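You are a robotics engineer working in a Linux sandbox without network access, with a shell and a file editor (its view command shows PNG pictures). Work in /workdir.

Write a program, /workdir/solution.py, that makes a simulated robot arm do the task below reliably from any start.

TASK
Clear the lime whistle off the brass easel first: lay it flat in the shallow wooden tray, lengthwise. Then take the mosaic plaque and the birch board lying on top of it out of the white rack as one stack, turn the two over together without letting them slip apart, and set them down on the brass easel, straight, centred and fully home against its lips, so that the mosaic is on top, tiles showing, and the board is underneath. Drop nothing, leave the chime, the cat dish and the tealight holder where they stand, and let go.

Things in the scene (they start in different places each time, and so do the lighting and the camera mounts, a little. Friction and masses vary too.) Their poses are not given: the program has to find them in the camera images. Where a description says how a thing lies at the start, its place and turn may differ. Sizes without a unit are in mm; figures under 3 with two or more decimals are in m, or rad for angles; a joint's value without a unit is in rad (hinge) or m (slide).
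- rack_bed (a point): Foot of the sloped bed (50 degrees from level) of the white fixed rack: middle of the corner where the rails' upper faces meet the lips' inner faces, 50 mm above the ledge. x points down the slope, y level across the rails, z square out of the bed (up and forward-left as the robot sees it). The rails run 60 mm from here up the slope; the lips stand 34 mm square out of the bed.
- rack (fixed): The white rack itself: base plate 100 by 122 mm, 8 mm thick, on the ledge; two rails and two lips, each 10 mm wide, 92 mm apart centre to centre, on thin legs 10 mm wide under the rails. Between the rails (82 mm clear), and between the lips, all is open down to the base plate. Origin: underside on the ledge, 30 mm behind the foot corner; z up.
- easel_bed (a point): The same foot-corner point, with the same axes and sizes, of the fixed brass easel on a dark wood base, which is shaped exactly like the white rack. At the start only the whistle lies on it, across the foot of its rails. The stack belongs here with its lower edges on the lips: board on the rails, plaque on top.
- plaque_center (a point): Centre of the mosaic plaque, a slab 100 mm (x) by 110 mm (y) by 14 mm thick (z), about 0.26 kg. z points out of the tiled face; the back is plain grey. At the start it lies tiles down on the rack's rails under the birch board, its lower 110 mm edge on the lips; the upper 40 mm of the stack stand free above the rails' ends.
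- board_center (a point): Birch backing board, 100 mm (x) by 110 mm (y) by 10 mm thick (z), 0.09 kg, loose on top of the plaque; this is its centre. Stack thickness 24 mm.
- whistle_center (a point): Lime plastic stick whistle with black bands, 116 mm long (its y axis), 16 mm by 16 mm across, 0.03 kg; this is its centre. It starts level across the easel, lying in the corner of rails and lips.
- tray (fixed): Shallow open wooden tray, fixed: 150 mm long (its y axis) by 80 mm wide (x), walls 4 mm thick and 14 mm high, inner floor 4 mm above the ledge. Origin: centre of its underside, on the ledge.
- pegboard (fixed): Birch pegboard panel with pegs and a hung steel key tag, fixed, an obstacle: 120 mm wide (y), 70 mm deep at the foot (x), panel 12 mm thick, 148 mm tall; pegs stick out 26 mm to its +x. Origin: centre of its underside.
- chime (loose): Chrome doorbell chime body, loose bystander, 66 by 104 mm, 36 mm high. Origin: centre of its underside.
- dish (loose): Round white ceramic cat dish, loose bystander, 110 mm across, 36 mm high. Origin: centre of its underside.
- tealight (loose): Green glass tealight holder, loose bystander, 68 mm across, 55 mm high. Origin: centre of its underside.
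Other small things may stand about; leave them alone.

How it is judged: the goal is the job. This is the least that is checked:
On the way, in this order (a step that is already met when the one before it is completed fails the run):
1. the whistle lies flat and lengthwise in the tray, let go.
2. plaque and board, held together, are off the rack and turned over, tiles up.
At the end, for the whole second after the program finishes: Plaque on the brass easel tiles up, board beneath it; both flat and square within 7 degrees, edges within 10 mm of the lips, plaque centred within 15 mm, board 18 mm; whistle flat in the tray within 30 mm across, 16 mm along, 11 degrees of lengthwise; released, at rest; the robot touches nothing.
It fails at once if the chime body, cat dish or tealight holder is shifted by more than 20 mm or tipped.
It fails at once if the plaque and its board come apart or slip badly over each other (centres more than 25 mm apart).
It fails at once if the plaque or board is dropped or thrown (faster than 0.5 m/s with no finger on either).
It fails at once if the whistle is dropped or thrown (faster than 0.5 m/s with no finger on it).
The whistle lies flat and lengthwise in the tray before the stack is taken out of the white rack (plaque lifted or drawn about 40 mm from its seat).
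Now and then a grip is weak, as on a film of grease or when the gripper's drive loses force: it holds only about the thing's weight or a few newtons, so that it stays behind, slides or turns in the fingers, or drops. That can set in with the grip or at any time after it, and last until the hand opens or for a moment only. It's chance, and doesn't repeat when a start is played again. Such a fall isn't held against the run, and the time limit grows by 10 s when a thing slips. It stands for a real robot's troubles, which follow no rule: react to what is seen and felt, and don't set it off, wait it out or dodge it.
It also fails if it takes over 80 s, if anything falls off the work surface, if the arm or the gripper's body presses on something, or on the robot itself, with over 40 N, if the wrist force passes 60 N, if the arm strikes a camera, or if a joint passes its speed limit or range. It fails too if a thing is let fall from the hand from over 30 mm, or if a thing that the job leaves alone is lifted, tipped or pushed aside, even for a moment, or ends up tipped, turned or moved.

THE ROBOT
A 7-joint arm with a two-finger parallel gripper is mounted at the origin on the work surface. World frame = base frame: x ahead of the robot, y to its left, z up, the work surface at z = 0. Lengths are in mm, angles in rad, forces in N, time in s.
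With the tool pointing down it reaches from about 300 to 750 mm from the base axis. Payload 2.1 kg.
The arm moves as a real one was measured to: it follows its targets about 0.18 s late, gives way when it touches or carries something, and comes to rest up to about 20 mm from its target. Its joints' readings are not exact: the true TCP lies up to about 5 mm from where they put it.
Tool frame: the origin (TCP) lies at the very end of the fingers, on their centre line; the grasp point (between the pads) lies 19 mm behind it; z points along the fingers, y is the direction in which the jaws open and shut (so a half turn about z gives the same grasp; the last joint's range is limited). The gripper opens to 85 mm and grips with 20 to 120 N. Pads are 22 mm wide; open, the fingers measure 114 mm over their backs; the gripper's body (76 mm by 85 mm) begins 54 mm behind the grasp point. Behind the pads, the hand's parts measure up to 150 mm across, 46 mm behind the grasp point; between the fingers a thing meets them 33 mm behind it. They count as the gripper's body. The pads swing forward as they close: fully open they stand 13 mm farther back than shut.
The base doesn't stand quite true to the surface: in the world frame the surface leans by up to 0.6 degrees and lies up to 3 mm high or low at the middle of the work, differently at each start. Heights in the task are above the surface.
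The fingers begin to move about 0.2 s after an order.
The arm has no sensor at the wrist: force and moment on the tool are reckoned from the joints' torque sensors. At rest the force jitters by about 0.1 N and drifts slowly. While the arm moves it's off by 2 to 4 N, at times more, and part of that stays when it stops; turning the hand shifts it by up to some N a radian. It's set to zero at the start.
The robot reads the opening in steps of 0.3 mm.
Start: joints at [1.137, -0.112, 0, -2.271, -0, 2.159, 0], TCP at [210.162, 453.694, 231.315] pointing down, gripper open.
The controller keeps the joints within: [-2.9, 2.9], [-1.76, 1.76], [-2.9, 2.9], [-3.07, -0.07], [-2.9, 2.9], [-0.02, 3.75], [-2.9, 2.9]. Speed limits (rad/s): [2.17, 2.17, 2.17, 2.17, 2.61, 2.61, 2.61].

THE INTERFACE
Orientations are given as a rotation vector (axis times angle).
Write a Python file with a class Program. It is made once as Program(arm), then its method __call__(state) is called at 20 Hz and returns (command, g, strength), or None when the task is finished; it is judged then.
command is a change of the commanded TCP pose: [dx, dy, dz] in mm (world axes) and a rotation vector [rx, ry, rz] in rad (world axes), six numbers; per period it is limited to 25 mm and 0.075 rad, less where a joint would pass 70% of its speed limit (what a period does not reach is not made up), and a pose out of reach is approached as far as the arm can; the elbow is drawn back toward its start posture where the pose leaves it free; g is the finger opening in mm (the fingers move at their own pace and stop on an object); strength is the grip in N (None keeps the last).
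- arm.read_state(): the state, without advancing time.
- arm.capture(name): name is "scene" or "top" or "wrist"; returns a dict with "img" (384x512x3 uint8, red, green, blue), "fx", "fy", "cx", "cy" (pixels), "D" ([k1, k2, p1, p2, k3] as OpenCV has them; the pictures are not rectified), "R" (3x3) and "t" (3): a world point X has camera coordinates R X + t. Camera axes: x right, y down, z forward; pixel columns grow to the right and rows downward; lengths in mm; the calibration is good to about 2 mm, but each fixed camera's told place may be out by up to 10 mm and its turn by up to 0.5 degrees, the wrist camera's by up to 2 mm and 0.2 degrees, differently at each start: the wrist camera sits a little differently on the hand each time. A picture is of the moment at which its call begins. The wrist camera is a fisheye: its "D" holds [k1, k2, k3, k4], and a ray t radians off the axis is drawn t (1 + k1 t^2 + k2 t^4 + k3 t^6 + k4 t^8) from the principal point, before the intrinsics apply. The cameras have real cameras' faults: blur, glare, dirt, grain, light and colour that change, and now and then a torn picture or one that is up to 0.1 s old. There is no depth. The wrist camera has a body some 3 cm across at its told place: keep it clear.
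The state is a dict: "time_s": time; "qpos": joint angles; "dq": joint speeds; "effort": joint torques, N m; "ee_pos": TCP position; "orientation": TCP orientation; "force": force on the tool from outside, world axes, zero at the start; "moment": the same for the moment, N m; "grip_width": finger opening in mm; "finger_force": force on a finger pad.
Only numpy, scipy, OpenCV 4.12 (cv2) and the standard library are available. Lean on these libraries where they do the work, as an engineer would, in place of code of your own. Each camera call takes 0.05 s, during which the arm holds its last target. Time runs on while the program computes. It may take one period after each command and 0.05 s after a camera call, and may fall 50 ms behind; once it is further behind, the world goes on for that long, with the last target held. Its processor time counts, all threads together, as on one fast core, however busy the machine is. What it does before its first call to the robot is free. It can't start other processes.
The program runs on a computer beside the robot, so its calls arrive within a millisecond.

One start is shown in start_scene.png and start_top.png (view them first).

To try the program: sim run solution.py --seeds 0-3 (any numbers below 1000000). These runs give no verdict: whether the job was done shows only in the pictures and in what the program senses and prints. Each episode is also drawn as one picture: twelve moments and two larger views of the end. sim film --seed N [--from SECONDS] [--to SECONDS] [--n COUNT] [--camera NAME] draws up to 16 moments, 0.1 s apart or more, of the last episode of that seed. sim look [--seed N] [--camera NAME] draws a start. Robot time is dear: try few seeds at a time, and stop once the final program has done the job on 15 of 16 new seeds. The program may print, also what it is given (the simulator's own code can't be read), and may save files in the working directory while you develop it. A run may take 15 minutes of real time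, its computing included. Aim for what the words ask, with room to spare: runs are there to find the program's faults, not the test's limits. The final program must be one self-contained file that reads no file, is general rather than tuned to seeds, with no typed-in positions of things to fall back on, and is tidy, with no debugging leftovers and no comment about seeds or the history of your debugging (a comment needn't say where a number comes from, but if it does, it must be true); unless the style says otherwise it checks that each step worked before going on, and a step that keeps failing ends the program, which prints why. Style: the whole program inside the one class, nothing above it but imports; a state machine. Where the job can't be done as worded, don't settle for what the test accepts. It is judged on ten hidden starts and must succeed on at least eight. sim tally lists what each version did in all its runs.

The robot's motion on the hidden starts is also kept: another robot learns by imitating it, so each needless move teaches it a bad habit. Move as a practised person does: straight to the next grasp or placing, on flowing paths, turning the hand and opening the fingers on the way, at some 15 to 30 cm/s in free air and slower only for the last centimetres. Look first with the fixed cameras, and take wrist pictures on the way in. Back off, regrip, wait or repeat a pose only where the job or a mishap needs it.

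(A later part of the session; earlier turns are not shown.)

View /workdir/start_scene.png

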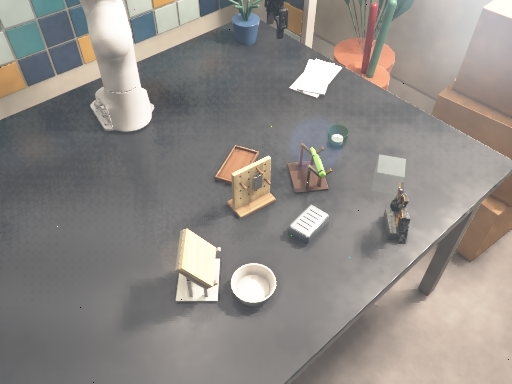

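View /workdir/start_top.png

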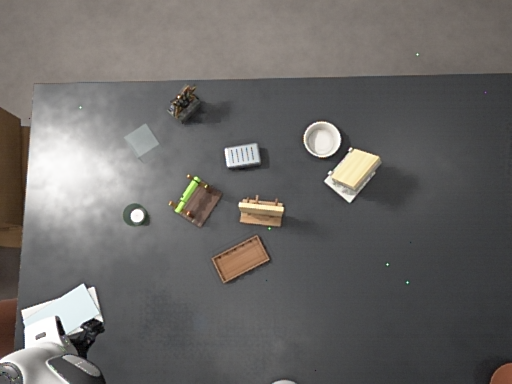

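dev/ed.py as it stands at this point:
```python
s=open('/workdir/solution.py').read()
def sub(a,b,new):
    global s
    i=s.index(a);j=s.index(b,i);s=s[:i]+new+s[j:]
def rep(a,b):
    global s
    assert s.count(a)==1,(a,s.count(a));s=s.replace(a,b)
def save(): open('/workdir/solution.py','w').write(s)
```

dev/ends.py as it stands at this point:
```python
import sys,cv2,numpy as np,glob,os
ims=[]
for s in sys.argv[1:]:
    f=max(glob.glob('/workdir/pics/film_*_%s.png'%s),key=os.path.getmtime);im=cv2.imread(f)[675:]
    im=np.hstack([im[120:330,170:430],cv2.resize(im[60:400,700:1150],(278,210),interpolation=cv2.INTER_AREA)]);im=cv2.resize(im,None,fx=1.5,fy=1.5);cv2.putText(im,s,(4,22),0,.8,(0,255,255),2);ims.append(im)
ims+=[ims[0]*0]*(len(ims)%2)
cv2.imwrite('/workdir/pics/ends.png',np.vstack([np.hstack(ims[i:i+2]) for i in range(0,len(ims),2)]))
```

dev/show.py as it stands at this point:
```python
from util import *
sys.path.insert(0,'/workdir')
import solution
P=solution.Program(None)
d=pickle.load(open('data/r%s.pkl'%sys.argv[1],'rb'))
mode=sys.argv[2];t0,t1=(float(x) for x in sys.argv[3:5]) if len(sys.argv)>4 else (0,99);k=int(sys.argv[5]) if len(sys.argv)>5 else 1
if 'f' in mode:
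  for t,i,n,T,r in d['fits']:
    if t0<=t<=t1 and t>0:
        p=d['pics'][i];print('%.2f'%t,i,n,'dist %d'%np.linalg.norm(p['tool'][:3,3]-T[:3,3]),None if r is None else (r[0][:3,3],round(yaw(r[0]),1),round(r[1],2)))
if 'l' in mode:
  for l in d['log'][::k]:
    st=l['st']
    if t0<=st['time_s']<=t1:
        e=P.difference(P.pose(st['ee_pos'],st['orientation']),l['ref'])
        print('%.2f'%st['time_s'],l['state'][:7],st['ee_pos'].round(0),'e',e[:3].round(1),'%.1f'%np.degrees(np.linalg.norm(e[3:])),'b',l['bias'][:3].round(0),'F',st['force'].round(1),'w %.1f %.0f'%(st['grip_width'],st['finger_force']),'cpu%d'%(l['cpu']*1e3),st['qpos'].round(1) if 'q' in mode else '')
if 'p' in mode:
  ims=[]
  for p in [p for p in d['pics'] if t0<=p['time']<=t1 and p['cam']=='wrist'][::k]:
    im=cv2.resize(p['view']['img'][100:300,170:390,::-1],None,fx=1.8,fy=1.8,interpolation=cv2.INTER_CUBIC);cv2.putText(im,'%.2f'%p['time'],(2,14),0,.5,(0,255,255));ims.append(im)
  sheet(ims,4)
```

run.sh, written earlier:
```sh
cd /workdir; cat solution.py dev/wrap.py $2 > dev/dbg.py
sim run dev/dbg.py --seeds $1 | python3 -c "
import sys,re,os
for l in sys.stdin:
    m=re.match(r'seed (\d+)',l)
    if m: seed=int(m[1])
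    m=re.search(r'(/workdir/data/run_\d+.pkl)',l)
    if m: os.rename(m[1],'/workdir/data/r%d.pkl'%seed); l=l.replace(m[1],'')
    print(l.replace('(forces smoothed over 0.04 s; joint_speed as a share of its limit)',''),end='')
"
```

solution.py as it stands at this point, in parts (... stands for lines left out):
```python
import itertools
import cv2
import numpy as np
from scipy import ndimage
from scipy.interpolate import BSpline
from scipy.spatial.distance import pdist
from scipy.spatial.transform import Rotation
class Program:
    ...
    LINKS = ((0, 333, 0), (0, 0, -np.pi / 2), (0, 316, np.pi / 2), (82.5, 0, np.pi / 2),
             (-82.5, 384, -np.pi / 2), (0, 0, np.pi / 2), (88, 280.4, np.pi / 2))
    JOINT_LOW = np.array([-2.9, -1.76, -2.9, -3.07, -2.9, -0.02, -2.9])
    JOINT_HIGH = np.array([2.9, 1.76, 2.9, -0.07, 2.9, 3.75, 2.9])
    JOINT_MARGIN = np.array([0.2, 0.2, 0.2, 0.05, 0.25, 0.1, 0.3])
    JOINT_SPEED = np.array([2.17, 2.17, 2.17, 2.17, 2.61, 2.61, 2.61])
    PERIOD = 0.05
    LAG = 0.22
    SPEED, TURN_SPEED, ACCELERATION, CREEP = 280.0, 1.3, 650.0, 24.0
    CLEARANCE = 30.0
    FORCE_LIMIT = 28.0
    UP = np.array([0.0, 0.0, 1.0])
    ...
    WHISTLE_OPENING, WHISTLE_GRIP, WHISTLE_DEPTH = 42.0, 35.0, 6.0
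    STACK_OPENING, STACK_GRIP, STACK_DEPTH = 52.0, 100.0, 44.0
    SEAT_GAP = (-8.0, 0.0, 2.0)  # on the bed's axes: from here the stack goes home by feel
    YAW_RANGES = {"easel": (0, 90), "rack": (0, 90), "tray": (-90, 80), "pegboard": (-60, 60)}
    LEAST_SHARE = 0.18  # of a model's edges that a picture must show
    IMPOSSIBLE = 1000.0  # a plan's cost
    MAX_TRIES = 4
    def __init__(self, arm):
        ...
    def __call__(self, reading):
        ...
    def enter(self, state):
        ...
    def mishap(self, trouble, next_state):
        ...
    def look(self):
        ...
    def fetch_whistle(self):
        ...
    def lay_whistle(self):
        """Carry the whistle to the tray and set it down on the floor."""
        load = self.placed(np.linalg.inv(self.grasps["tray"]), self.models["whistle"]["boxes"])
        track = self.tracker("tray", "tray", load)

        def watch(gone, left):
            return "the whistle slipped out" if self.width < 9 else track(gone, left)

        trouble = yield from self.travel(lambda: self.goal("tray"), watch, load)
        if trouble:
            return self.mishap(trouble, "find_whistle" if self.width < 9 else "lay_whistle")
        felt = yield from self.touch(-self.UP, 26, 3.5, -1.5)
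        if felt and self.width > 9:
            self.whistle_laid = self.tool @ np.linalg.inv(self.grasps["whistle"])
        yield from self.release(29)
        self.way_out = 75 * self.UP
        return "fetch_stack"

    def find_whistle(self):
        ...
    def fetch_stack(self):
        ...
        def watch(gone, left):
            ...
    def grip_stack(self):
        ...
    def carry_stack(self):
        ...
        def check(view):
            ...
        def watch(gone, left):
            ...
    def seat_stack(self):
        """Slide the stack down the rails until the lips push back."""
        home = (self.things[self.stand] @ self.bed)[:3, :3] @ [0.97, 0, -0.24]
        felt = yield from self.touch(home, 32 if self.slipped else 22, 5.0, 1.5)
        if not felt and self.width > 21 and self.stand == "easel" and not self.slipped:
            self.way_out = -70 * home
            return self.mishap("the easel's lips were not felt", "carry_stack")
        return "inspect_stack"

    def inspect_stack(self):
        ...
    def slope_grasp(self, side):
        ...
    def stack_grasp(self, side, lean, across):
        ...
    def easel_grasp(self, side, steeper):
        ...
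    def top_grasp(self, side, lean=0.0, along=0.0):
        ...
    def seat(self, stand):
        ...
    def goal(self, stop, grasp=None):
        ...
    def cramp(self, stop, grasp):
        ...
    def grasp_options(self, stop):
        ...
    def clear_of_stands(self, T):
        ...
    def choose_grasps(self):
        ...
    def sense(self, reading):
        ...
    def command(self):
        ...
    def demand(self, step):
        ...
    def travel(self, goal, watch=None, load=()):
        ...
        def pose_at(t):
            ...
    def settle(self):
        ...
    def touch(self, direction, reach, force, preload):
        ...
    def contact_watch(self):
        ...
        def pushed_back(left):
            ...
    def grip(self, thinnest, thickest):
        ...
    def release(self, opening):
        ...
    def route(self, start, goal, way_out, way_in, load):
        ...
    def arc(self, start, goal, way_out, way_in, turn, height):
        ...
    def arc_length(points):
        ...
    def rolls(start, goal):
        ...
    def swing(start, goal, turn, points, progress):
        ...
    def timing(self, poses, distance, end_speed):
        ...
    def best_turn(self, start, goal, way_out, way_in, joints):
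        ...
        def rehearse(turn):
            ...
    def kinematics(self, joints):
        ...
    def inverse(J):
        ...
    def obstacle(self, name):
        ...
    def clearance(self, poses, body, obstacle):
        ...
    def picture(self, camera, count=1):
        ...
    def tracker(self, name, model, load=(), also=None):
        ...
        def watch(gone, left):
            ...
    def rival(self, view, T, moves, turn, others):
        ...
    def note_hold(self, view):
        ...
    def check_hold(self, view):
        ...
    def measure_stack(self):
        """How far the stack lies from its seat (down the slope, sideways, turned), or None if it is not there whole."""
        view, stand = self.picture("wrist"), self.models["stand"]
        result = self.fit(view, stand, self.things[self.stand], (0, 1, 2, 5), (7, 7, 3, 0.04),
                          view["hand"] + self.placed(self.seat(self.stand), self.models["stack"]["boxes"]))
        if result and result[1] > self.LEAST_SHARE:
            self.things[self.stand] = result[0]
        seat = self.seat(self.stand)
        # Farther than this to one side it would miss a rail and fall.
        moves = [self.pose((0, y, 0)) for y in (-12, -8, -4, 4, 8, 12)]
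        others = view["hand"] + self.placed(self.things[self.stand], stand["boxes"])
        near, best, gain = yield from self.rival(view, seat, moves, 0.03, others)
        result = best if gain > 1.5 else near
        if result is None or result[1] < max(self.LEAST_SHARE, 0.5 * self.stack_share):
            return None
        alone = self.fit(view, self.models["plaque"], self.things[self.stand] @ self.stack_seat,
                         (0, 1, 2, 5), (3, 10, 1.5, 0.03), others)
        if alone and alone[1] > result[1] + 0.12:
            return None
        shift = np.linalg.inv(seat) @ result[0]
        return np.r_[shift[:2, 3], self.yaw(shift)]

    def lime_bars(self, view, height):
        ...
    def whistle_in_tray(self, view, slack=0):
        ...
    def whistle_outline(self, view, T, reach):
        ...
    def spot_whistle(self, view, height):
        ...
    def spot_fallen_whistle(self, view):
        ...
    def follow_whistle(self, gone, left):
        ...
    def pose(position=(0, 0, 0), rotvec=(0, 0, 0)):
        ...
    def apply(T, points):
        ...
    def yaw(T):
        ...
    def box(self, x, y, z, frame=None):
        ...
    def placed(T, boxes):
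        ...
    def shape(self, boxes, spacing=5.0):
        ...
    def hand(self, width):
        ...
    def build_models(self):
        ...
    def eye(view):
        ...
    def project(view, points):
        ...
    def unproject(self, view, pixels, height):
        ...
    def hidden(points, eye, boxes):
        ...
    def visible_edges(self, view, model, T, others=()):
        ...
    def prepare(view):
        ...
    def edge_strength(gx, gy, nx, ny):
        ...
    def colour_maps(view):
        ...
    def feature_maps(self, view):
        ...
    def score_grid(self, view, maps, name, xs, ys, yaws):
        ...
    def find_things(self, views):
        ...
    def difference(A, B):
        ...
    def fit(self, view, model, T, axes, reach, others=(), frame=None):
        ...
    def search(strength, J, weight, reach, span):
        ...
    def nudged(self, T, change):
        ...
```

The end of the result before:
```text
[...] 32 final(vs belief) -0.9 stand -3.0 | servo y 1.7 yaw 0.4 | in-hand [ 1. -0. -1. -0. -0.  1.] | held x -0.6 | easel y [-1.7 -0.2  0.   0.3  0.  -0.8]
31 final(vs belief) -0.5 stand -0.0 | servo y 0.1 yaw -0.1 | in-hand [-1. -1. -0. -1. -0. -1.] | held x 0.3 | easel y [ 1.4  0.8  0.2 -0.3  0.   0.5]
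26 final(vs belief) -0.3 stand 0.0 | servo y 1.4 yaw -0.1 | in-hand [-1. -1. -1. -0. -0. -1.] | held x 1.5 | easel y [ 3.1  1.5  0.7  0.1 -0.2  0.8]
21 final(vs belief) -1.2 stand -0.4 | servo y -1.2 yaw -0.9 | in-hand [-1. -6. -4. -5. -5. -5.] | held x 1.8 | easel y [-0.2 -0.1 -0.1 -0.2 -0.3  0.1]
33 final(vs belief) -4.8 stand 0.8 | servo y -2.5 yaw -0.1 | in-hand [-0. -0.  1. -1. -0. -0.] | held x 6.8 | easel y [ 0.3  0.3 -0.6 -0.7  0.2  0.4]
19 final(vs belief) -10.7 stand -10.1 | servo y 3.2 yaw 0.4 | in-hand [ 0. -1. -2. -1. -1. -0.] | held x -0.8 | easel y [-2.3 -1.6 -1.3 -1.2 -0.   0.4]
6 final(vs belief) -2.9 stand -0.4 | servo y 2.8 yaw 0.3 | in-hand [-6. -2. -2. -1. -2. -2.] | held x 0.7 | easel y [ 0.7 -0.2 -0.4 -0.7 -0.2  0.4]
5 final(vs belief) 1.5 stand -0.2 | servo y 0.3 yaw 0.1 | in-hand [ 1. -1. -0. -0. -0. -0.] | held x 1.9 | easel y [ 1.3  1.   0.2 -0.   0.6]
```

```bash
cd /workdir/dev && cp sol_v11.py ../solution.py && cat > e24.py <<'EOF'
from ed import *
rep('''        others = view["hand"] + self.placed(self.things[self.stand], stand["boxes"])
''','''        fingers = view["hand"][-2:]  # the stack's far end shows between them
        others = fingers + self.placed(self.things[self.stand], stand["boxes"])
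''')
save()
EOF
python3 e24.py; cd ..; OMP_NUM_THREADS=1 python3 dev/h3.py 34 22 23 31 27 28 29 30 32 20 21 25 26 33 0 6 19 5 7 | grep -v tray; python3 -m pyflakes solution.py
```

```text
    e g4.1 grip0.57 sh0.61/0.51 [-1 -9  0] e g5.0 grip0.57 sh0.59/0.48 [-1 -9  0] e g5.5 grip0.57 sh0.59/0.47 [  0 -10   0] e g0.0 grip0.64 sh0.62/0.44 [0 0 0]
    e g2.1 grip0.72 sh0.52/0.53 [3 6 0]
    e g5.6 grip0.57 sh0.50/0.41 [  0 -12   0] e g2.5 grip0.57 sh0.52/0.42 [ -1 -10   0]
    e g0.0 grip0.47 sh0.62/0.53 [0 0 0]
    e g1.7 grip0.58 sh0.63/0.43 [2 5 1]
    e g0.6 grip0.49 sh0.64/0.46 [-1  0  0]
    e g0.5 grip0.30 sh0.29/0.24 [0 0 0]
    e g0.2 grip0.42 sh0.51/0.43 [0 0 0]
    e g0.9 grip0.55 sh0.67/0.55 [-1  1  0]
    e g8.0 grip0.57 sh0.57/0.51 [-1 -7  0]
    r g0.0 grip0.67 sh0.65/0.60 [0 0 0] r g0.0 grip0.67 sh0.63/0.57 [0 0 0] r g0.0 grip0.67 sh0.64/0.60 [0 0 0] e g0.3 grip0.65 sh0.70/0.47 [0 0 0]
    e g4.0 grip0.49 sh0.65/0.49 [ 0 -9  0]
    e g0.0 grip0.49 sh0.60/0.41 [0 0 0]
    r g4.0 grip0.56 sh0.62/0.49 [2 1 0] r g0.0 grip0.56 sh0.64/0.49 [ 0 -1  0] r g0.0 grip0.56 sh0.64/0.50 [0 0 0] e g1.3 grip0.55 sh0.62/0.47 [ 1 -1  0]
    e g0.0 grip0.54 sh0.54/0.44 [0 1 0]
    e g0.0 grip0.54 sh0.45/0.41 [-1  0  0]
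    e g0.9 grip0.67 sh0.64/0.52 [-1  1  0]
    e g0.7 grip0.61 sh0.71/0.61 [0 1 0]
    e g0.0 grip0.62 sh0.64/0.51 [1 0 0]
```

```bash
cd /workdir; sim run solution.py --seeds 100-103; python3 dev/ends.py 100 101 102 103
```

View /workdir/pics/ends.png

```text
seed 100: ran (23.31 s, 0.81 s of it while the program computed)
  peaks (forces smoothed over 0.04 s; joint_speed as a share of its limit): {'wrist_N': 9.41, 'joint_speed': 0.63}
  printed:
    Done.
seed 101: ran (22.22 s, 1.18 s of it while the program computed)
  peaks (forces smoothed over 0.04 s; joint_speed as a share of its limit): {'wrist_N': 9.33, 'joint_speed': 0.65}
  printed:
    Done.
seed 102: ran (23.37 s, 1.18 s of it while the program computed)
  peaks (forces smoothed over 0.04 s; joint_speed as a share of its limit): {'wrist_N': 7.27, 'joint_speed': 0.47}
  printed:
    Done.
seed 103: ran (21.07 s, 0.87 s of it while the program computed)
  peaks (forces smoothed over 0.04 s; joint_speed as a share of its limit): {'wrist_N': 10.69, 'joint_speed': 0.66}
  printed:
    Done.
seed 100 drawn, picture: /workdir/pics/film_59_100.png
seed 101 drawn, picture: /workdir/pics/film_59_101.png
seed 102 drawn, picture: /workdir/pics/film_59_102.png
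seed 103 drawn, picture: /workdir/pics/film_59_103.png
4 run
```

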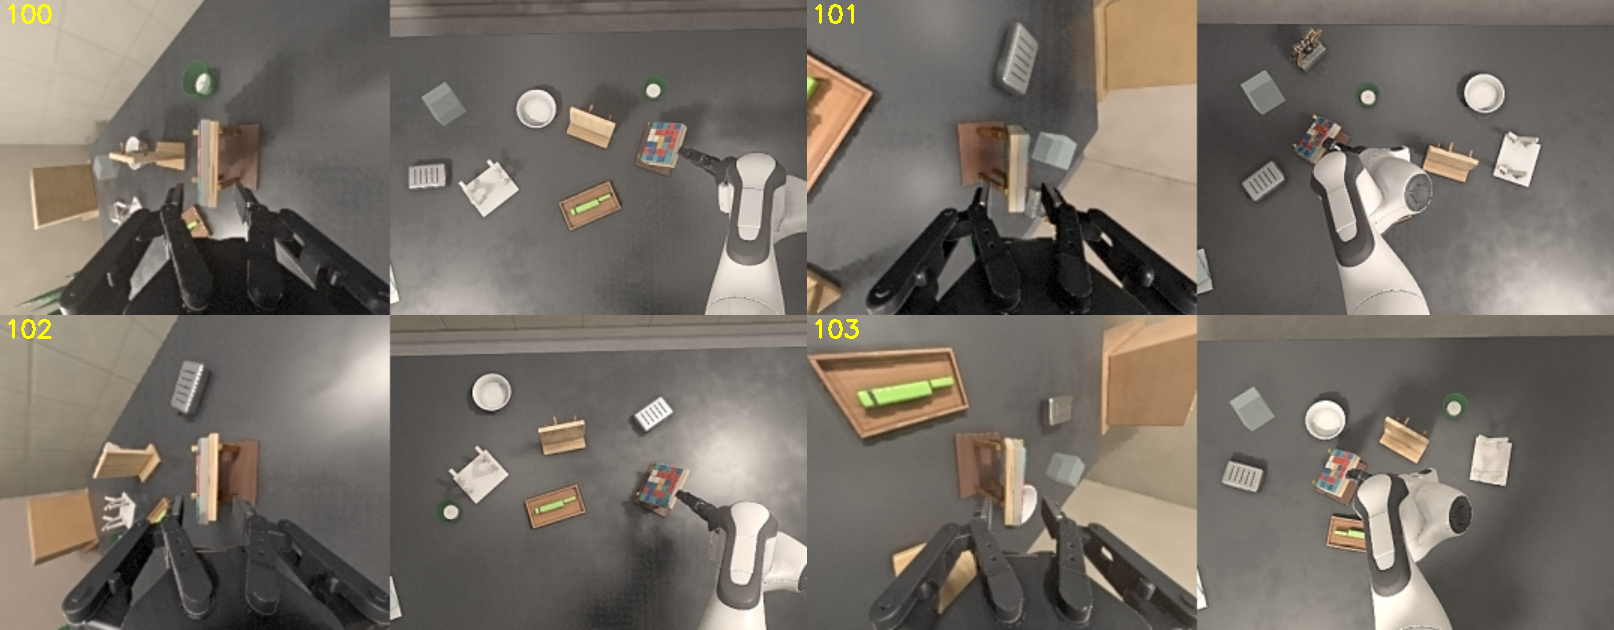

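View /workdir/pics/film_59_101.png

```bash
cd /workdir; sim run solution.py --seeds 104-109 | grep -v -e drawn -e printed: | sed 's/(forces.*limit)//'; python3 dev/ends.py 104 105 106 107 108 109
```

View /workdir/pics/ends.png

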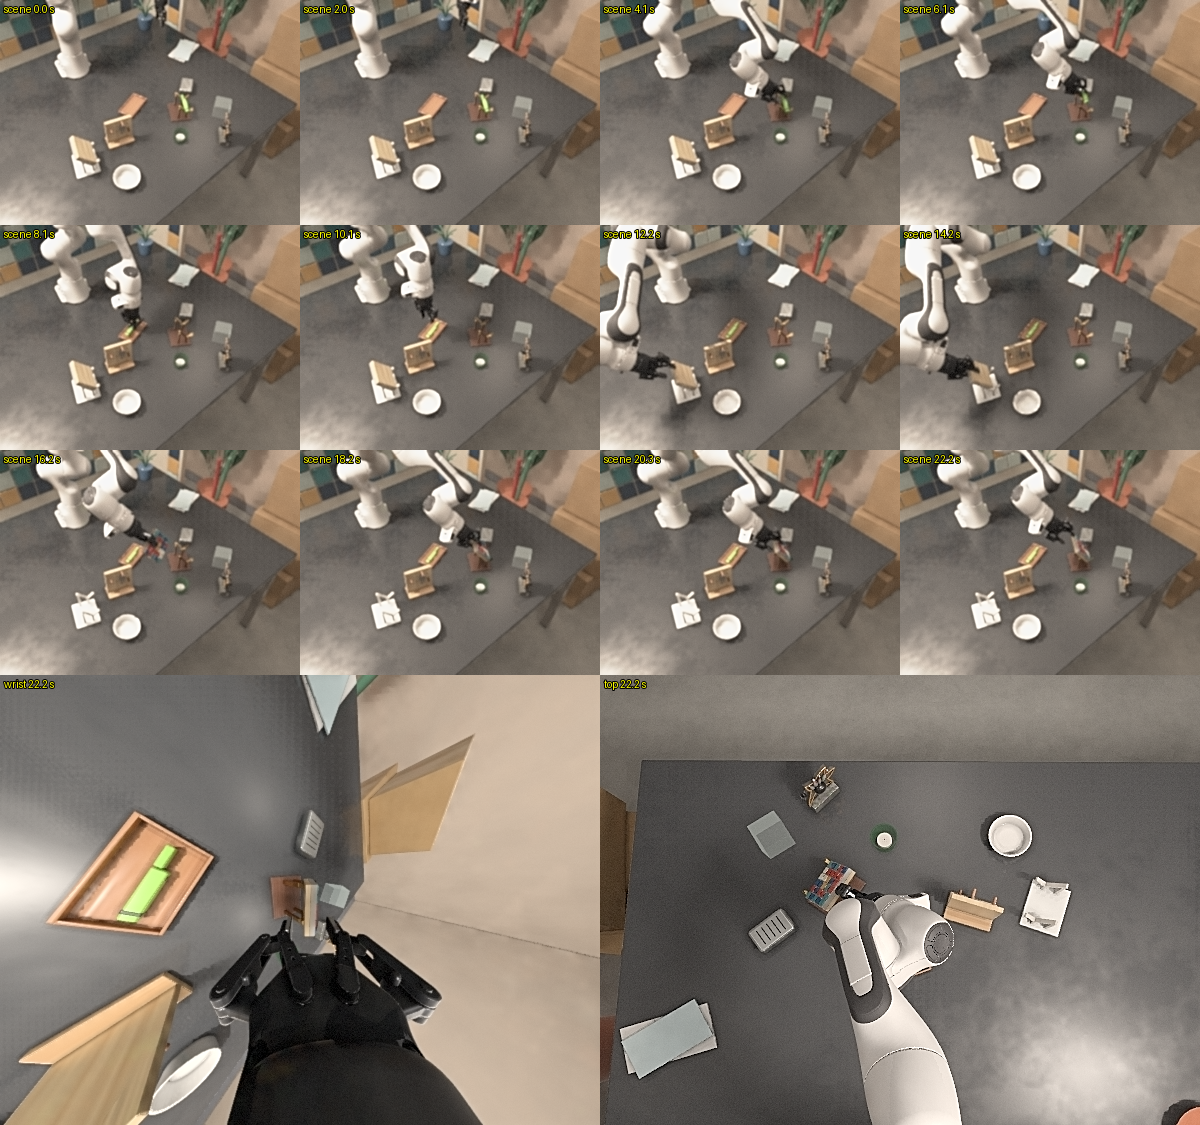

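```text
seed 104: ran (23.68 s, 0.88 s of it while the program computed)
  peaks : {'wrist_N': 6.99, 'joint_speed': 0.57}
    Done.
seed 105: ran (26.47 s, 1.37 s of it while the program computed)
  peaks : {'wrist_N': 9.6, 'joint_speed': 0.54}
    21.2 s: the easel's lips were not felt; going on with carry_stack.
    Done.
seed 106: ran (21.84 s, 1.14 s of it while the program computed)
  peaks : {'wrist_N': 14.22, 'joint_speed': 0.73}
    Done.
seed 107: ran (24.22 s, 1.88 s of it while the program computed)
  peaks : {'wrist_N': 6.02, 'joint_speed': 0.54}
    Done.
seed 108: ran (23.7 s, 1.2 s of it while the program computed)
  peaks : {'wrist_N': 7.97, 'joint_speed': 0.54}
    Done.
seed 109: ran (20.38 s, 1.23 s of it while the program computed)
  peaks : {'wrist_N': 7.43, 'joint_speed': 0.66}
    Done.
6 run
```

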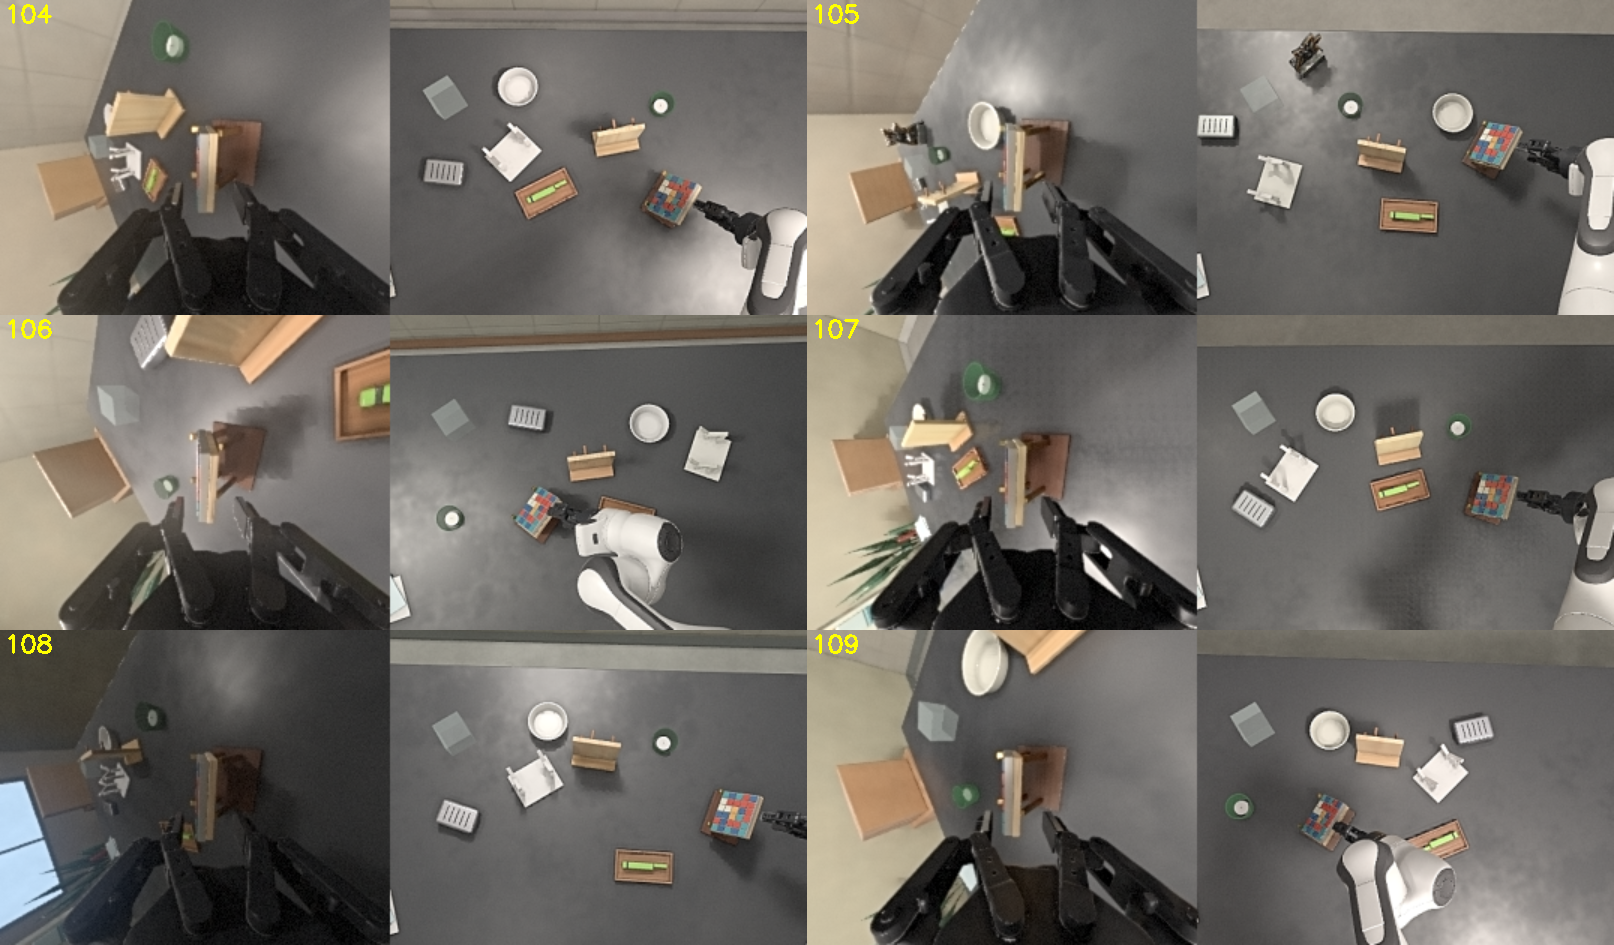

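```bash
cd /workdir; bash dev/run.sh 105 | grep -v -e drawn -e printed: ; python3 dev/show.py 105 l 19 22 2; cat dev/seat.py
```

```text
seed 105: ran (23.89 s, 1.79 s of it while the program computed)
  peaks : {'wrist_N': 9.81, 'joint_speed': 0.54}
    Done.
    touch True 17.3 g0.4 g0.1 g1.5 g0.1 g0.2 g0.0 g0.0 g0.0 g0.0 touch True 14.9 g0.0 fin[-0.  -0.6 -0.1]
1 run
19.04 carry_s [ 614. -183.  228.] e [ 3.4 41.8 44.9] 8.5 b [ 8.  0. 14.] F [-5.9 -5.  -5.8] w 23.0 98 cpu31 
19.19 carry_s [ 610. -212.  202.] e [-0.2 19.4 40.4] 3.4 b [10.  0. 14.] F [-6.9 -7.8 -5.2] w 23.0 98 cpu8 
19.29 carry_s [ 607. -225.  184.] e [-3.4  7.  33.8] 1.7 b [11.  0. 14.] F [-6.  -6.7 -5. ] w 23.0 98 cpu32 
19.44 carry_s [ 606. -230.  161.] e [-5.   0.3 23.3] 1.6 b [13.  0. 15.] F [-6.7 -8.7 -4.1] w 23.0 98 cpu6 
19.54 carry_s [ 608. -230.  149.] e [-3.6  0.1 18.3] 1.9 b [14. -0. 16.] F [-8.3 -8.1 -4.4] w 23.0 98 cpu30 
19.69 carry_s [ 615. -228.  138.] e [ 2.5  0.7 15.1] 1.4 b [13. -2. 16.] F [-8.6 -8.3 -5.7] w 23.0 98 cpu5 
19.79 carry_s [ 618. -227.  134.] e [ 5.   1.1 15.1] 1.1 b [11. -3. 15.] F [-7.7 -6.7 -4.5] w 23.0 98 cpu31 
19.89 carry_s [ 619. -227.  131.] e [ 5.9  0.4 14.4] 0.7 b [ 8. -3. 15.] F [-6.3 -6.2 -4.6] w 23.0 98 cpu2 
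19.99 carry_s [ 618. -228.  126.] e [ 4.6 -1.5 12.1] 0.3 b [ 7. -4. 13.] F [-5.8 -4.8 -5.2] w 23.0 98 cpu1 
20.09 carry_s [ 616. -230.  121.] e [ 2.2 -3.3  9.6] 0.4 b [ 6. -3. 12.] F [-6.1 -4.8 -5.2] w 23.0 98 cpu1 
20.19 seat_st [ 615. -230.  117.] e [ 0.3 -4.2  7.2] 0.5 b [ 5. -2. 12.] F [-6.5 -5.8 -5.1] w 23.0 98 cpu1 
20.29 seat_st [ 615. -229.  114.] e [-0.2 -3.7  6.3] 0.7 b [ 5. -2. 12.] F [-7.  -6.6 -5.3] w 23.0 98 cpu0 
20.39 seat_st [ 616. -226.  112.] e [ 0.7 -2.2  7. ] 0.9 b [ 4. -2. 12.] F [-7.2 -6.3 -5.5] w 23.0 98 cpu1 
20.49 seat_st [ 618. -224.  111.] e [ 1.8 -0.8  8.2] 1.0 b [ 3. -2. 11.] F [-7.  -6.8 -5.6] w 23.0 98 cpu1 
20.59 seat_st [ 618. -223.  110.] e [ 1.8 -0.2  8.9] 0.9 b [ 2. -3. 11.] F [-6.8 -7.  -6. ] w 23.0 98 cpu1 
20.69 seat_st [ 618. -222.  108.] e [ 0.7 -0.7  8.7] 0.7 b [ 1. -4. 10.] F [-6.2 -7.  -5.9] w 23.0 98 cpu1 
20.79 seat_st [ 617. -222.  106.] e [-0.3 -1.3  8.7] 0.6 b [ 1. -4. 10.] F [-6.  -6.4 -4.9] w 23.0 98 cpu1 
20.89 seat_st [ 617. -221.  105.] e [-0.7 -1.7 10.3] 0.7 b [ 0. -5.  9.] F [-5.9 -7.  -3.2] w 23.0 98 cpu1 
20.99 seat_st [ 617. -221.  105.] e [-1.1 -2.5 12.5] 0.8 b [-0. -6.  9.] F [-6.6 -7.  -2. ] w 23.0 99 cpu1 
21.09 seat_st [ 617. -221.  105.] e [-1.4 -3.  13.9] 0.9 b [-1. -6.  8.] F [-7.1 -7.4 -0.7] w 23.0 99 cpu0 
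21.19 inspect [ 617. -221.  105.] e [1.4 1.8 2.8] 1.0 b [-1. -6.  8.] F [-7.3 -7.7  0.2] w 23.0 99 cpu1 
21.29 inspect [ 617. -221.  105.] e [1.2 1.6 3. ] 1.0 b [-1. -6.  8.] F [-4.7 -6.1 -4. ] w 23.0 98 cpu1 
21.39 inspect [ 617. -221.  105.] e [1.  1.5 3.3] 1.1 b [-1. -6.  8.] F [-5.6 -6.9 -2.5] w 28.9 0 cpu1 
21.49 inspect [ 616. -223.  106.] e [ 0.2 -0.4  3.3] 1.2 b [-1. -6.  8.] F [-6.  -6.3 -2.3] w 43.7 0 cpu1 
21.59 inspect [ 616. -225.  106.] e [ 0.5 -0.2  1.1] 1.2 b [-0. -6.  7.] F [-5.9 -6.1 -2.4] w 52.0 0 cpu1 
21.69 inspect [ 615. -226.  106.] e [ 2.9  3.9 -5.6] 1.1 b [-0. -5.  6.] F [-5.7 -5.8 -2.5] w 52.0 0 cpu1 
21.79 inspect [ 614. -226.  106.] e [  7.   11.9 -17.4] 0.7 b [ 0. -4.  5.] F [-5.7 -5.2 -2.5] w 52.0 0 cpu2 
21.89 inspect [ 613. -229.  108.] e [ 10.4  17.6 -26.8] 0.4 b [ 1. -3.  5.] F [-5.3 -4.8 -3.7] w 52.0 0 cpu1 
21.99 inspect [ 611. -235.  114.] e [ 12.3  17.5 -29.9] 0.7 b [ 0. -3.  6.] F [-5.  -4.9 -4. ] w 52.0 0 cpu1 
from util import *
sys.path.insert(0,'/workdir')
import solution
P=solution.Program(None);im=np.full((200*len(sys.argv[1:]),1500,3),255,np.uint8)
for k,s in enumerate(sys.argv[1:]):
  d=pickle.load(open('data/r%s.pkl'%s,'rb'));L=d['log'];I=[i for i,l in enumerate(L) if l['state']=='seat_stack']
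  p=[p for p in d['pics'] if p['state']=='carry_stack'][-1];q=[p for p in d['pics'] if p['state']=='inspect_stack'][-1];P.things=q['things'];B=(P.things['easel']@P.bed)[:3,:3]
  def rel(i):
    st=L[i]['st'];return B.T@((P.pose(st['ee_pos'],st['orientation'])@q['held'])[:3,3]-P.seat('easel')[:3,3])
  F=np.array([l['st']['force'] for l in L]);m=np.linalg.norm(F,axis=1).argmax()
  print(s,'start',rel(I[0]).round(1),'end',rel(I[-1]+2).round(1),'dF',(B.T@(F[I[-1]+2]-F[I[0]])).round(1),'peak',L[m]['state'],round(L[m]['st']['time_s'],1),F[m].round())
  t=np.array([l['st']['time_s'] for l in L]);X=np.array([l['st']['ee_pos'] for l in L]);v=np.linalg.norm(np.diff(X,axis=0),axis=1)/np.diff(t)
  for y in(0,150,300):cv2.line(im,(0,200*k+195-y//2),(1500,200*k+195-y//2),(200,200,200))
  cv2.polylines(im,[np.c_[t[1:]*62,200*k+195-v/2].astype(np.int32)],False,(0,0,200))
cv2.imwrite('pics/z.png',im)
```

```bash
cd /workdir; sed -i 's/self.touch(home, 32 if self.slipped else 22, 5.0, 1.5)/self.touch(home, 40 if self.slipped else 32, 5.0, 1.5)/' solution.py; grep -n "self.touch(" solution.py; sim run solution.py --seeds 200-205 | grep -v -e drawn -e printed: | sed 's/(forces.*limit)//'; python3 dev/ends.py 200 201 202 203 204 205
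```

View /workdir/pics/ends.png

```text
151:        felt = yield from self.touch(-self.UP, 26, 3.5, -1.5)
270:        felt = yield from self.touch(home, 40 if self.slipped else 32, 5.0, 1.5)
seed 200: ran (23.66 s, 1.66 s of it while the program computed)
  peaks : {'wrist_N': 13.1, 'joint_speed': 0.49}
    Done.
seed 201: ran (23.2 s, 1.5 s of it while the program computed)
  peaks : {'wrist_N': 7.75, 'joint_speed': 0.52}
    Done.
seed 202: ran (22.12 s, 1.12 s of it while the program computed)
  peaks : {'wrist_N': 7.11, 'joint_speed': 0.53}
    Done.
seed 203: ran (23.96 s, 1.36 s of it while the program computed)
  peaks : {'wrist_N': 9.64, 'joint_speed': 0.66}
    Done.
seed 204: ran (23.72 s, 1.07 s of it while the program computed)
  peaks : {'wrist_N': 7.09, 'joint_speed': 0.59}
    Done.
seed 205: ran (23.85 s, 1.55 s of it while the program computed)
  peaks : {'wrist_N': 7.76, 'joint_speed': 0.63}
    Done.
6 run
```

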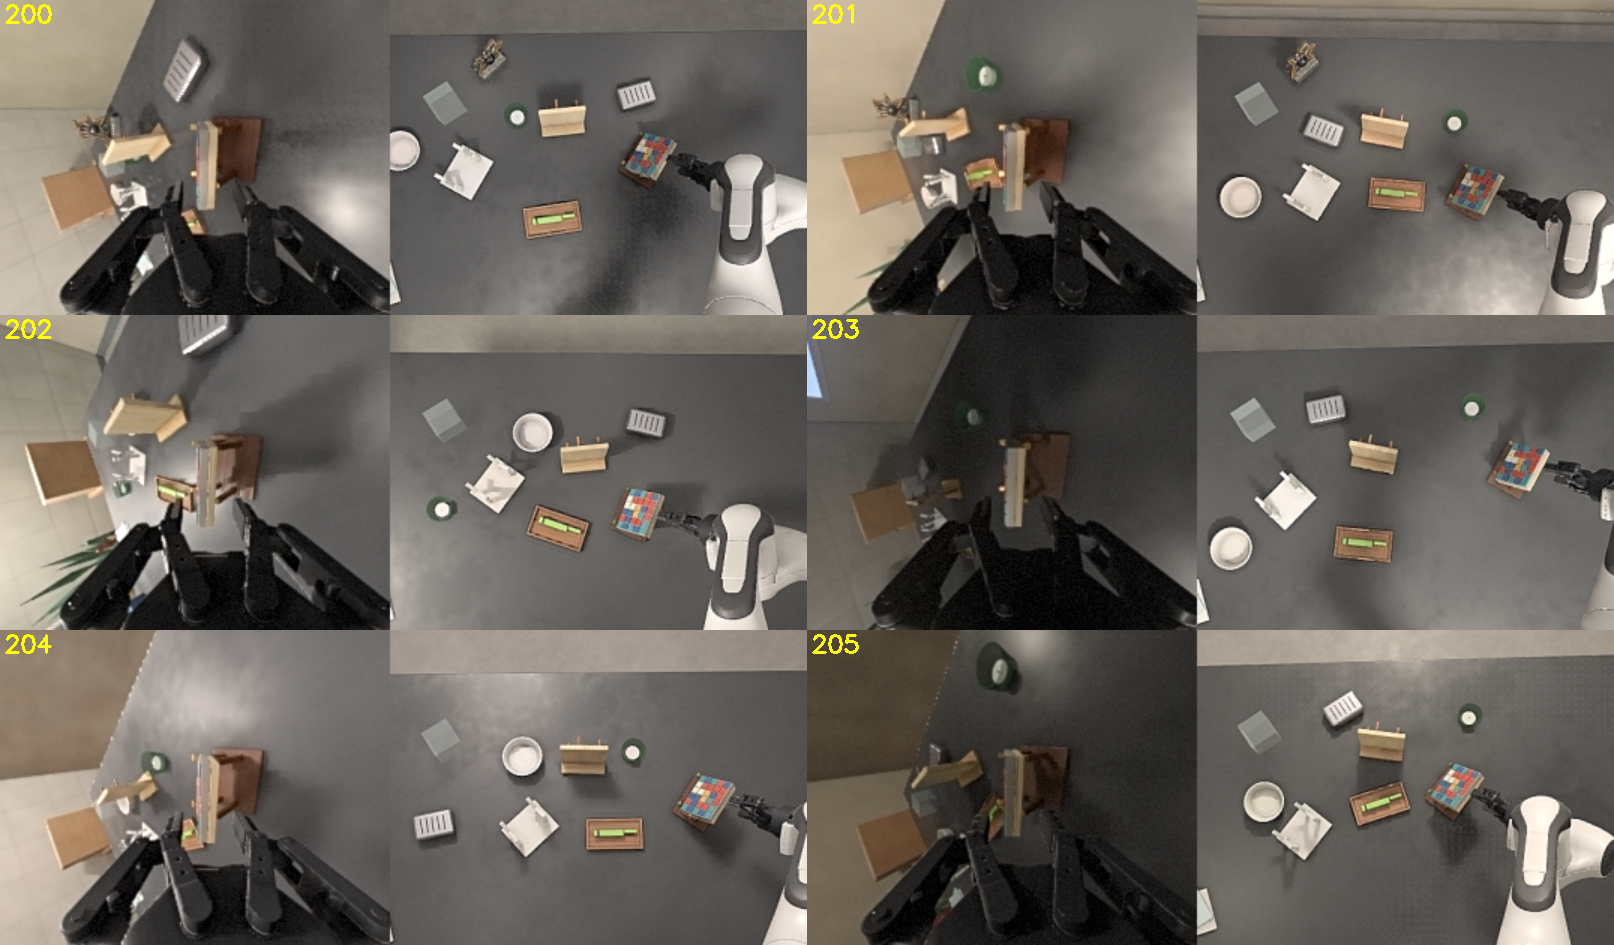

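```bash
cd /workdir; sim run solution.py --seeds 206-210 | grep -v -e drawn -e printed: | sed 's/(forces.*limit)//'; python3 dev/ends.py 206 207 208 209 210
```

View /workdir/pics/ends.png

```text
seed 206: ran (22.57 s, 0.77 s of it while the program computed)
  peaks : {'wrist_N': 8.62, 'joint_speed': 0.53}
    Done.
seed 207: ran (23.77 s, 1.23 s of it while the program computed)
  peaks : {'wrist_N': 5.83, 'joint_speed': 0.58}
    Done.
seed 208: ran (23.67 s, 1.32 s of it while the program computed)
  peaks : {'wrist_N': 6.22, 'joint_speed': 0.59}
    Done.
seed 209: ran (21.97 s, 1.23 s of it while the program computed)
  peaks : {'wrist_N': 10.01, 'joint_speed': 0.65}
    Done.
seed 210: ran (21.98 s, 1.28 s of it while the program computed)
  peaks : {'wrist_N': 7.08, 'joint_speed': 0.67}
    Done.
5 run
```

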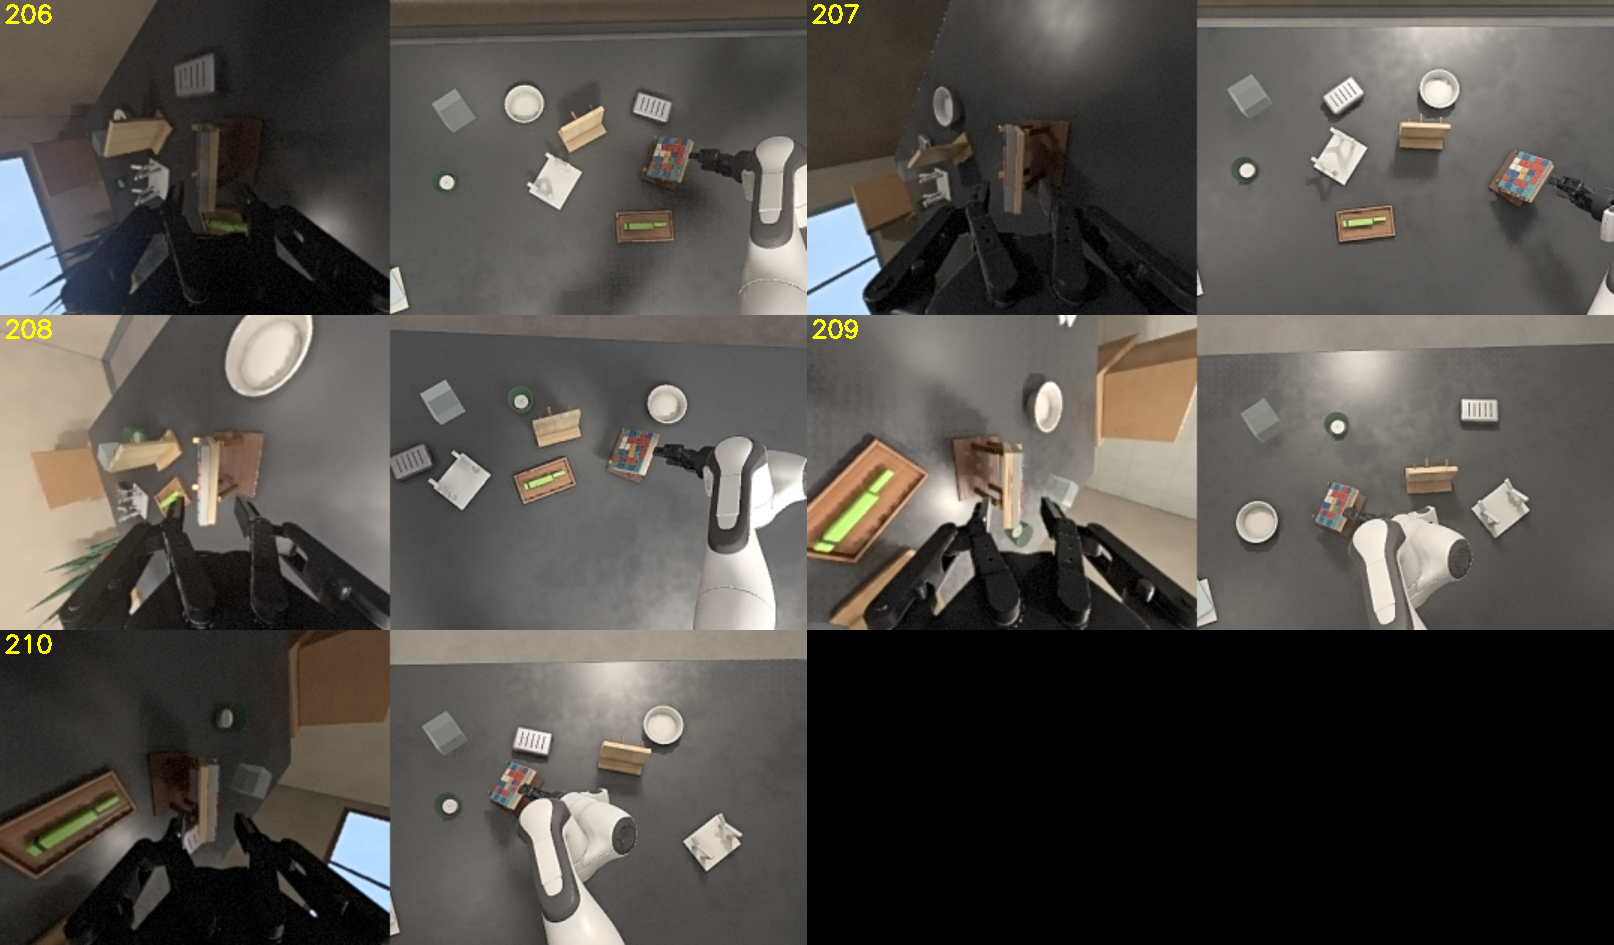

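```bash
cd /workdir; sim run solution.py --seeds 211-215 | grep -v -e drawn -e printed: | sed 's/(forces.*limit)//'; python3 dev/ends.py 211 212 213 214 215; sim tally | tail -9
```

View /workdir/pics/ends.png

```text
seed 211: ran (29.83 s, 1.43 s of it while the program computed)
  peaks : {'wrist_N': 10.35, 'joint_speed': 0.49}
    11.6 s: the whistle is not seen lying properly in the tray; going on with find_whistle.
    Done.
seed 212: ran (21.27 s, 0.97 s of it while the program computed)
  peaks : {'wrist_N': 9.79, 'joint_speed': 0.66}
    Done.
seed 213: ran (20.65 s, 0.9 s of it while the program computed)
  peaks : {'wrist_N': 10.76, 'joint_speed': 0.65}
    Done.
seed 214: ran (23.33 s, 0.83 s of it while the program computed)
  peaks : {'wrist_N': 9.97, 'joint_speed': 0.59}
    Done.
seed 215: ran (23.57 s, 1.82 s of it while the program computed)
  peaks : {'wrist_N': 7.6, 'joint_speed': 0.59}
    Done.
5 run
version 8, dev/dbg.py: 1 runs, on seeds 22; peak wrist force 15 N, highest fall 0 mm, largest shift of a thing to be left alone 0 mm
version 9, dev/dbg.py: 1 runs, on seeds 31; peak wrist force 10 N, highest fall 1 mm, largest shift of a thing to be left alone 0 mm
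version 10, dev/dbg.py: 1 runs, on seeds 23; peak wrist force 16 N, highest fall 1 mm, largest shift of a thing to be left alone 0 mm
version 11, dev/dbg.py: 1 runs, on seeds 34; peak wrist force 5 N, highest fall 24 mm, largest shift of a thing to be left alone 0 mm
version 12, dev/dbg.py: 1 runs, on seeds 23; peak wrist force 12 N, highest fall 1 mm, largest shift of a thing to be left alone 0 mm
version 13, dev/dbg.py: 1 runs, on seeds 34; peak wrist force 6 N, highest fall 0 mm, largest shift of a thing to be left alone 0 mm
version 14, solution.py: 10 runs, on seeds 100-109; peak wrist force 14 N, highest fall 1 mm, largest shift of a thing to be left alone 0 mm
version 15, dev/dbg.py: 1 runs, on seeds 105; peak wrist force 10 N, highest fall 0 mm, largest shift of a thing to be left alone 0 mm
version 16, solution.py as it stands: 16 runs, on seeds 200-215; peak wrist force 13 N, highest fall 1 mm, largest shift of a thing to be left alone 0 mm
```

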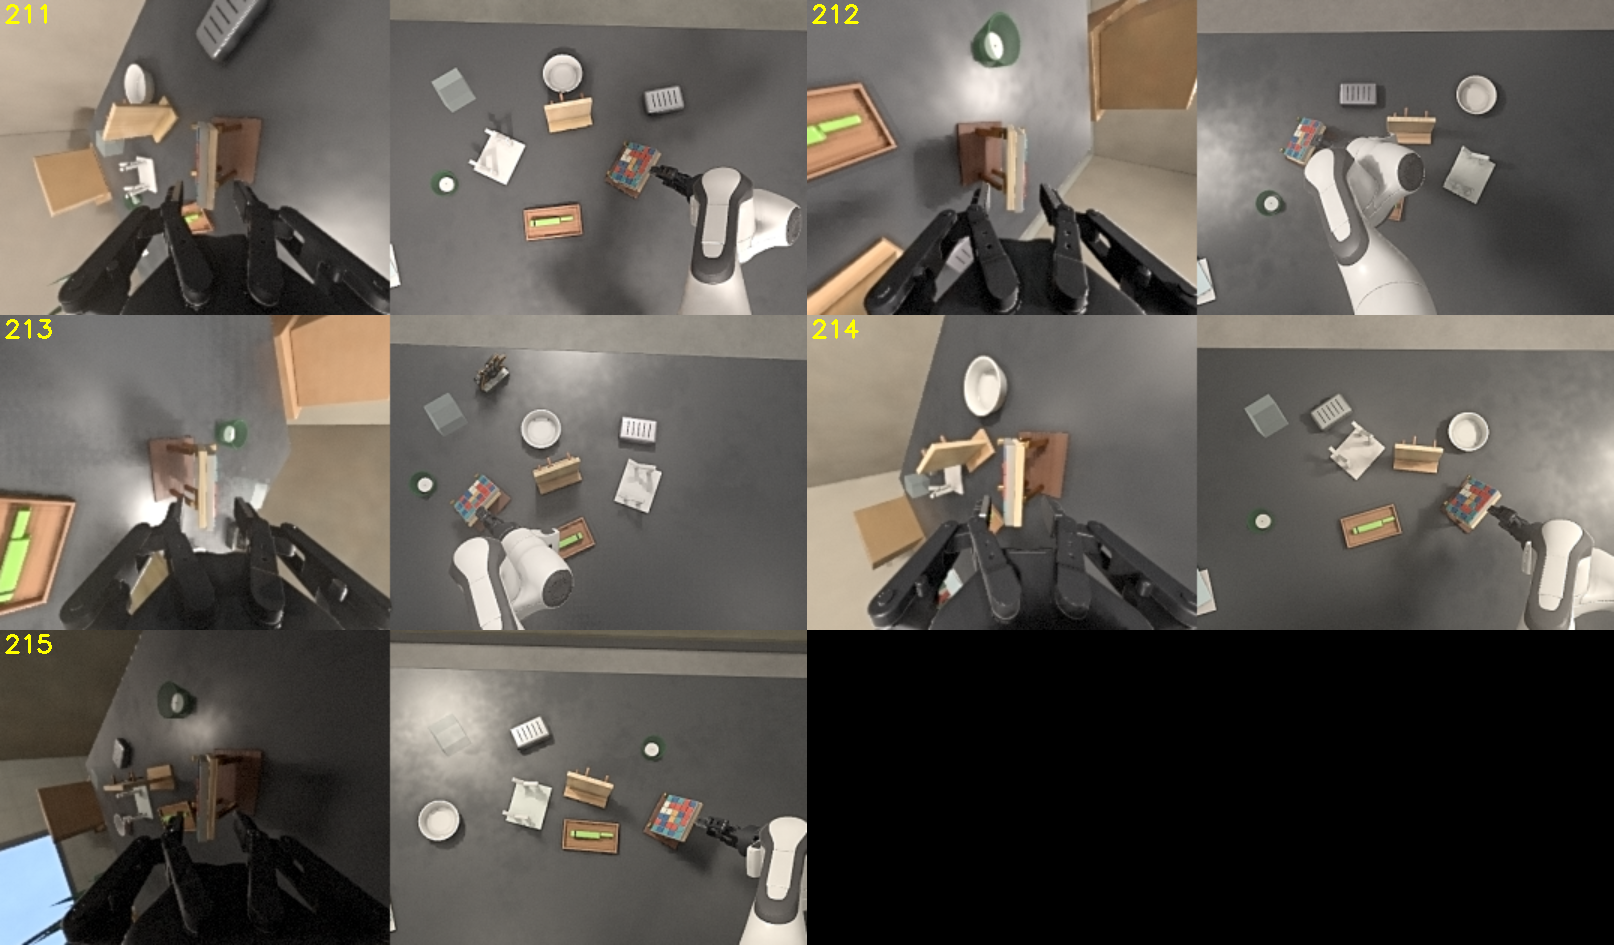

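```bash
cd /workdir; sim film --seed 211 --from 5.5 --to 17.5 --n 16 --camera wrist
```

```text
picture: /workdir/pics/part_3_211.png
```

View /workdir/pics/part_3_211.png

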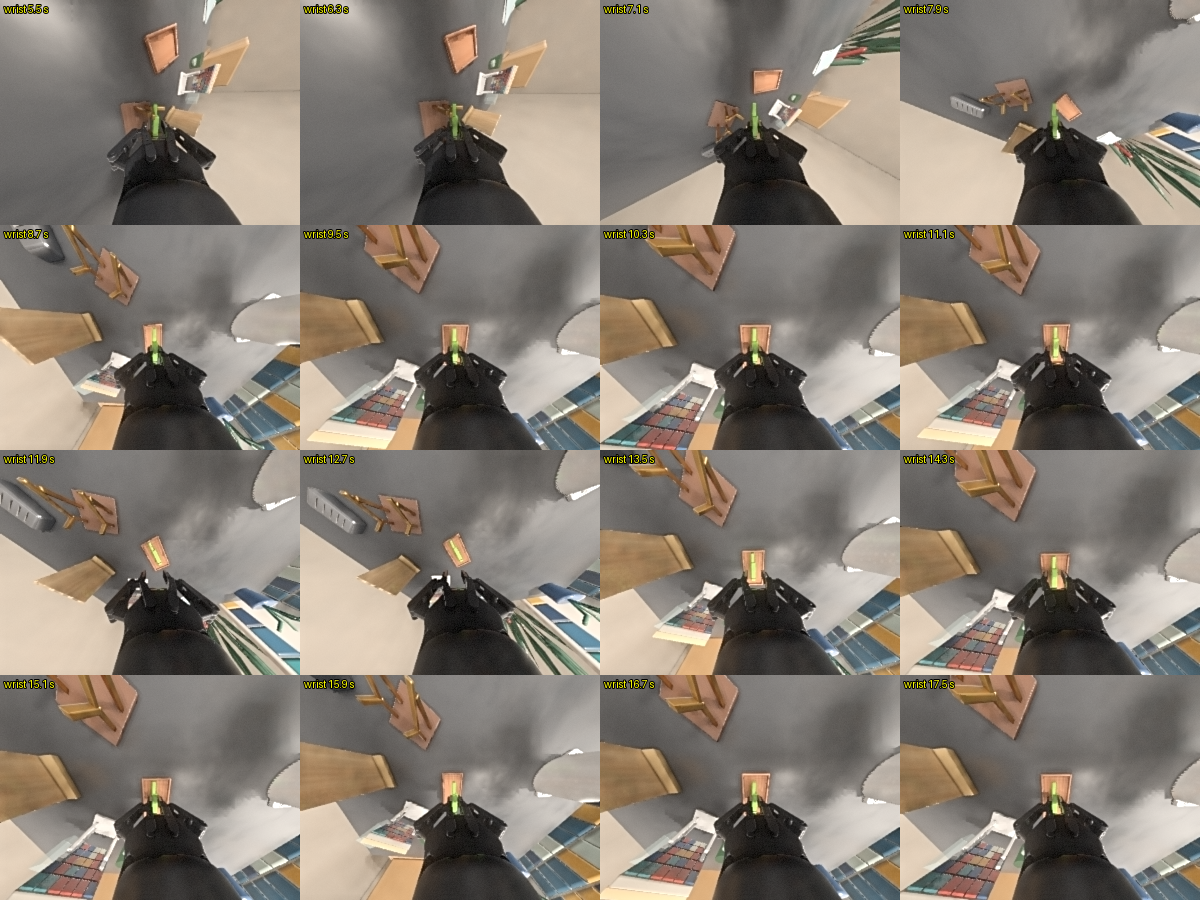

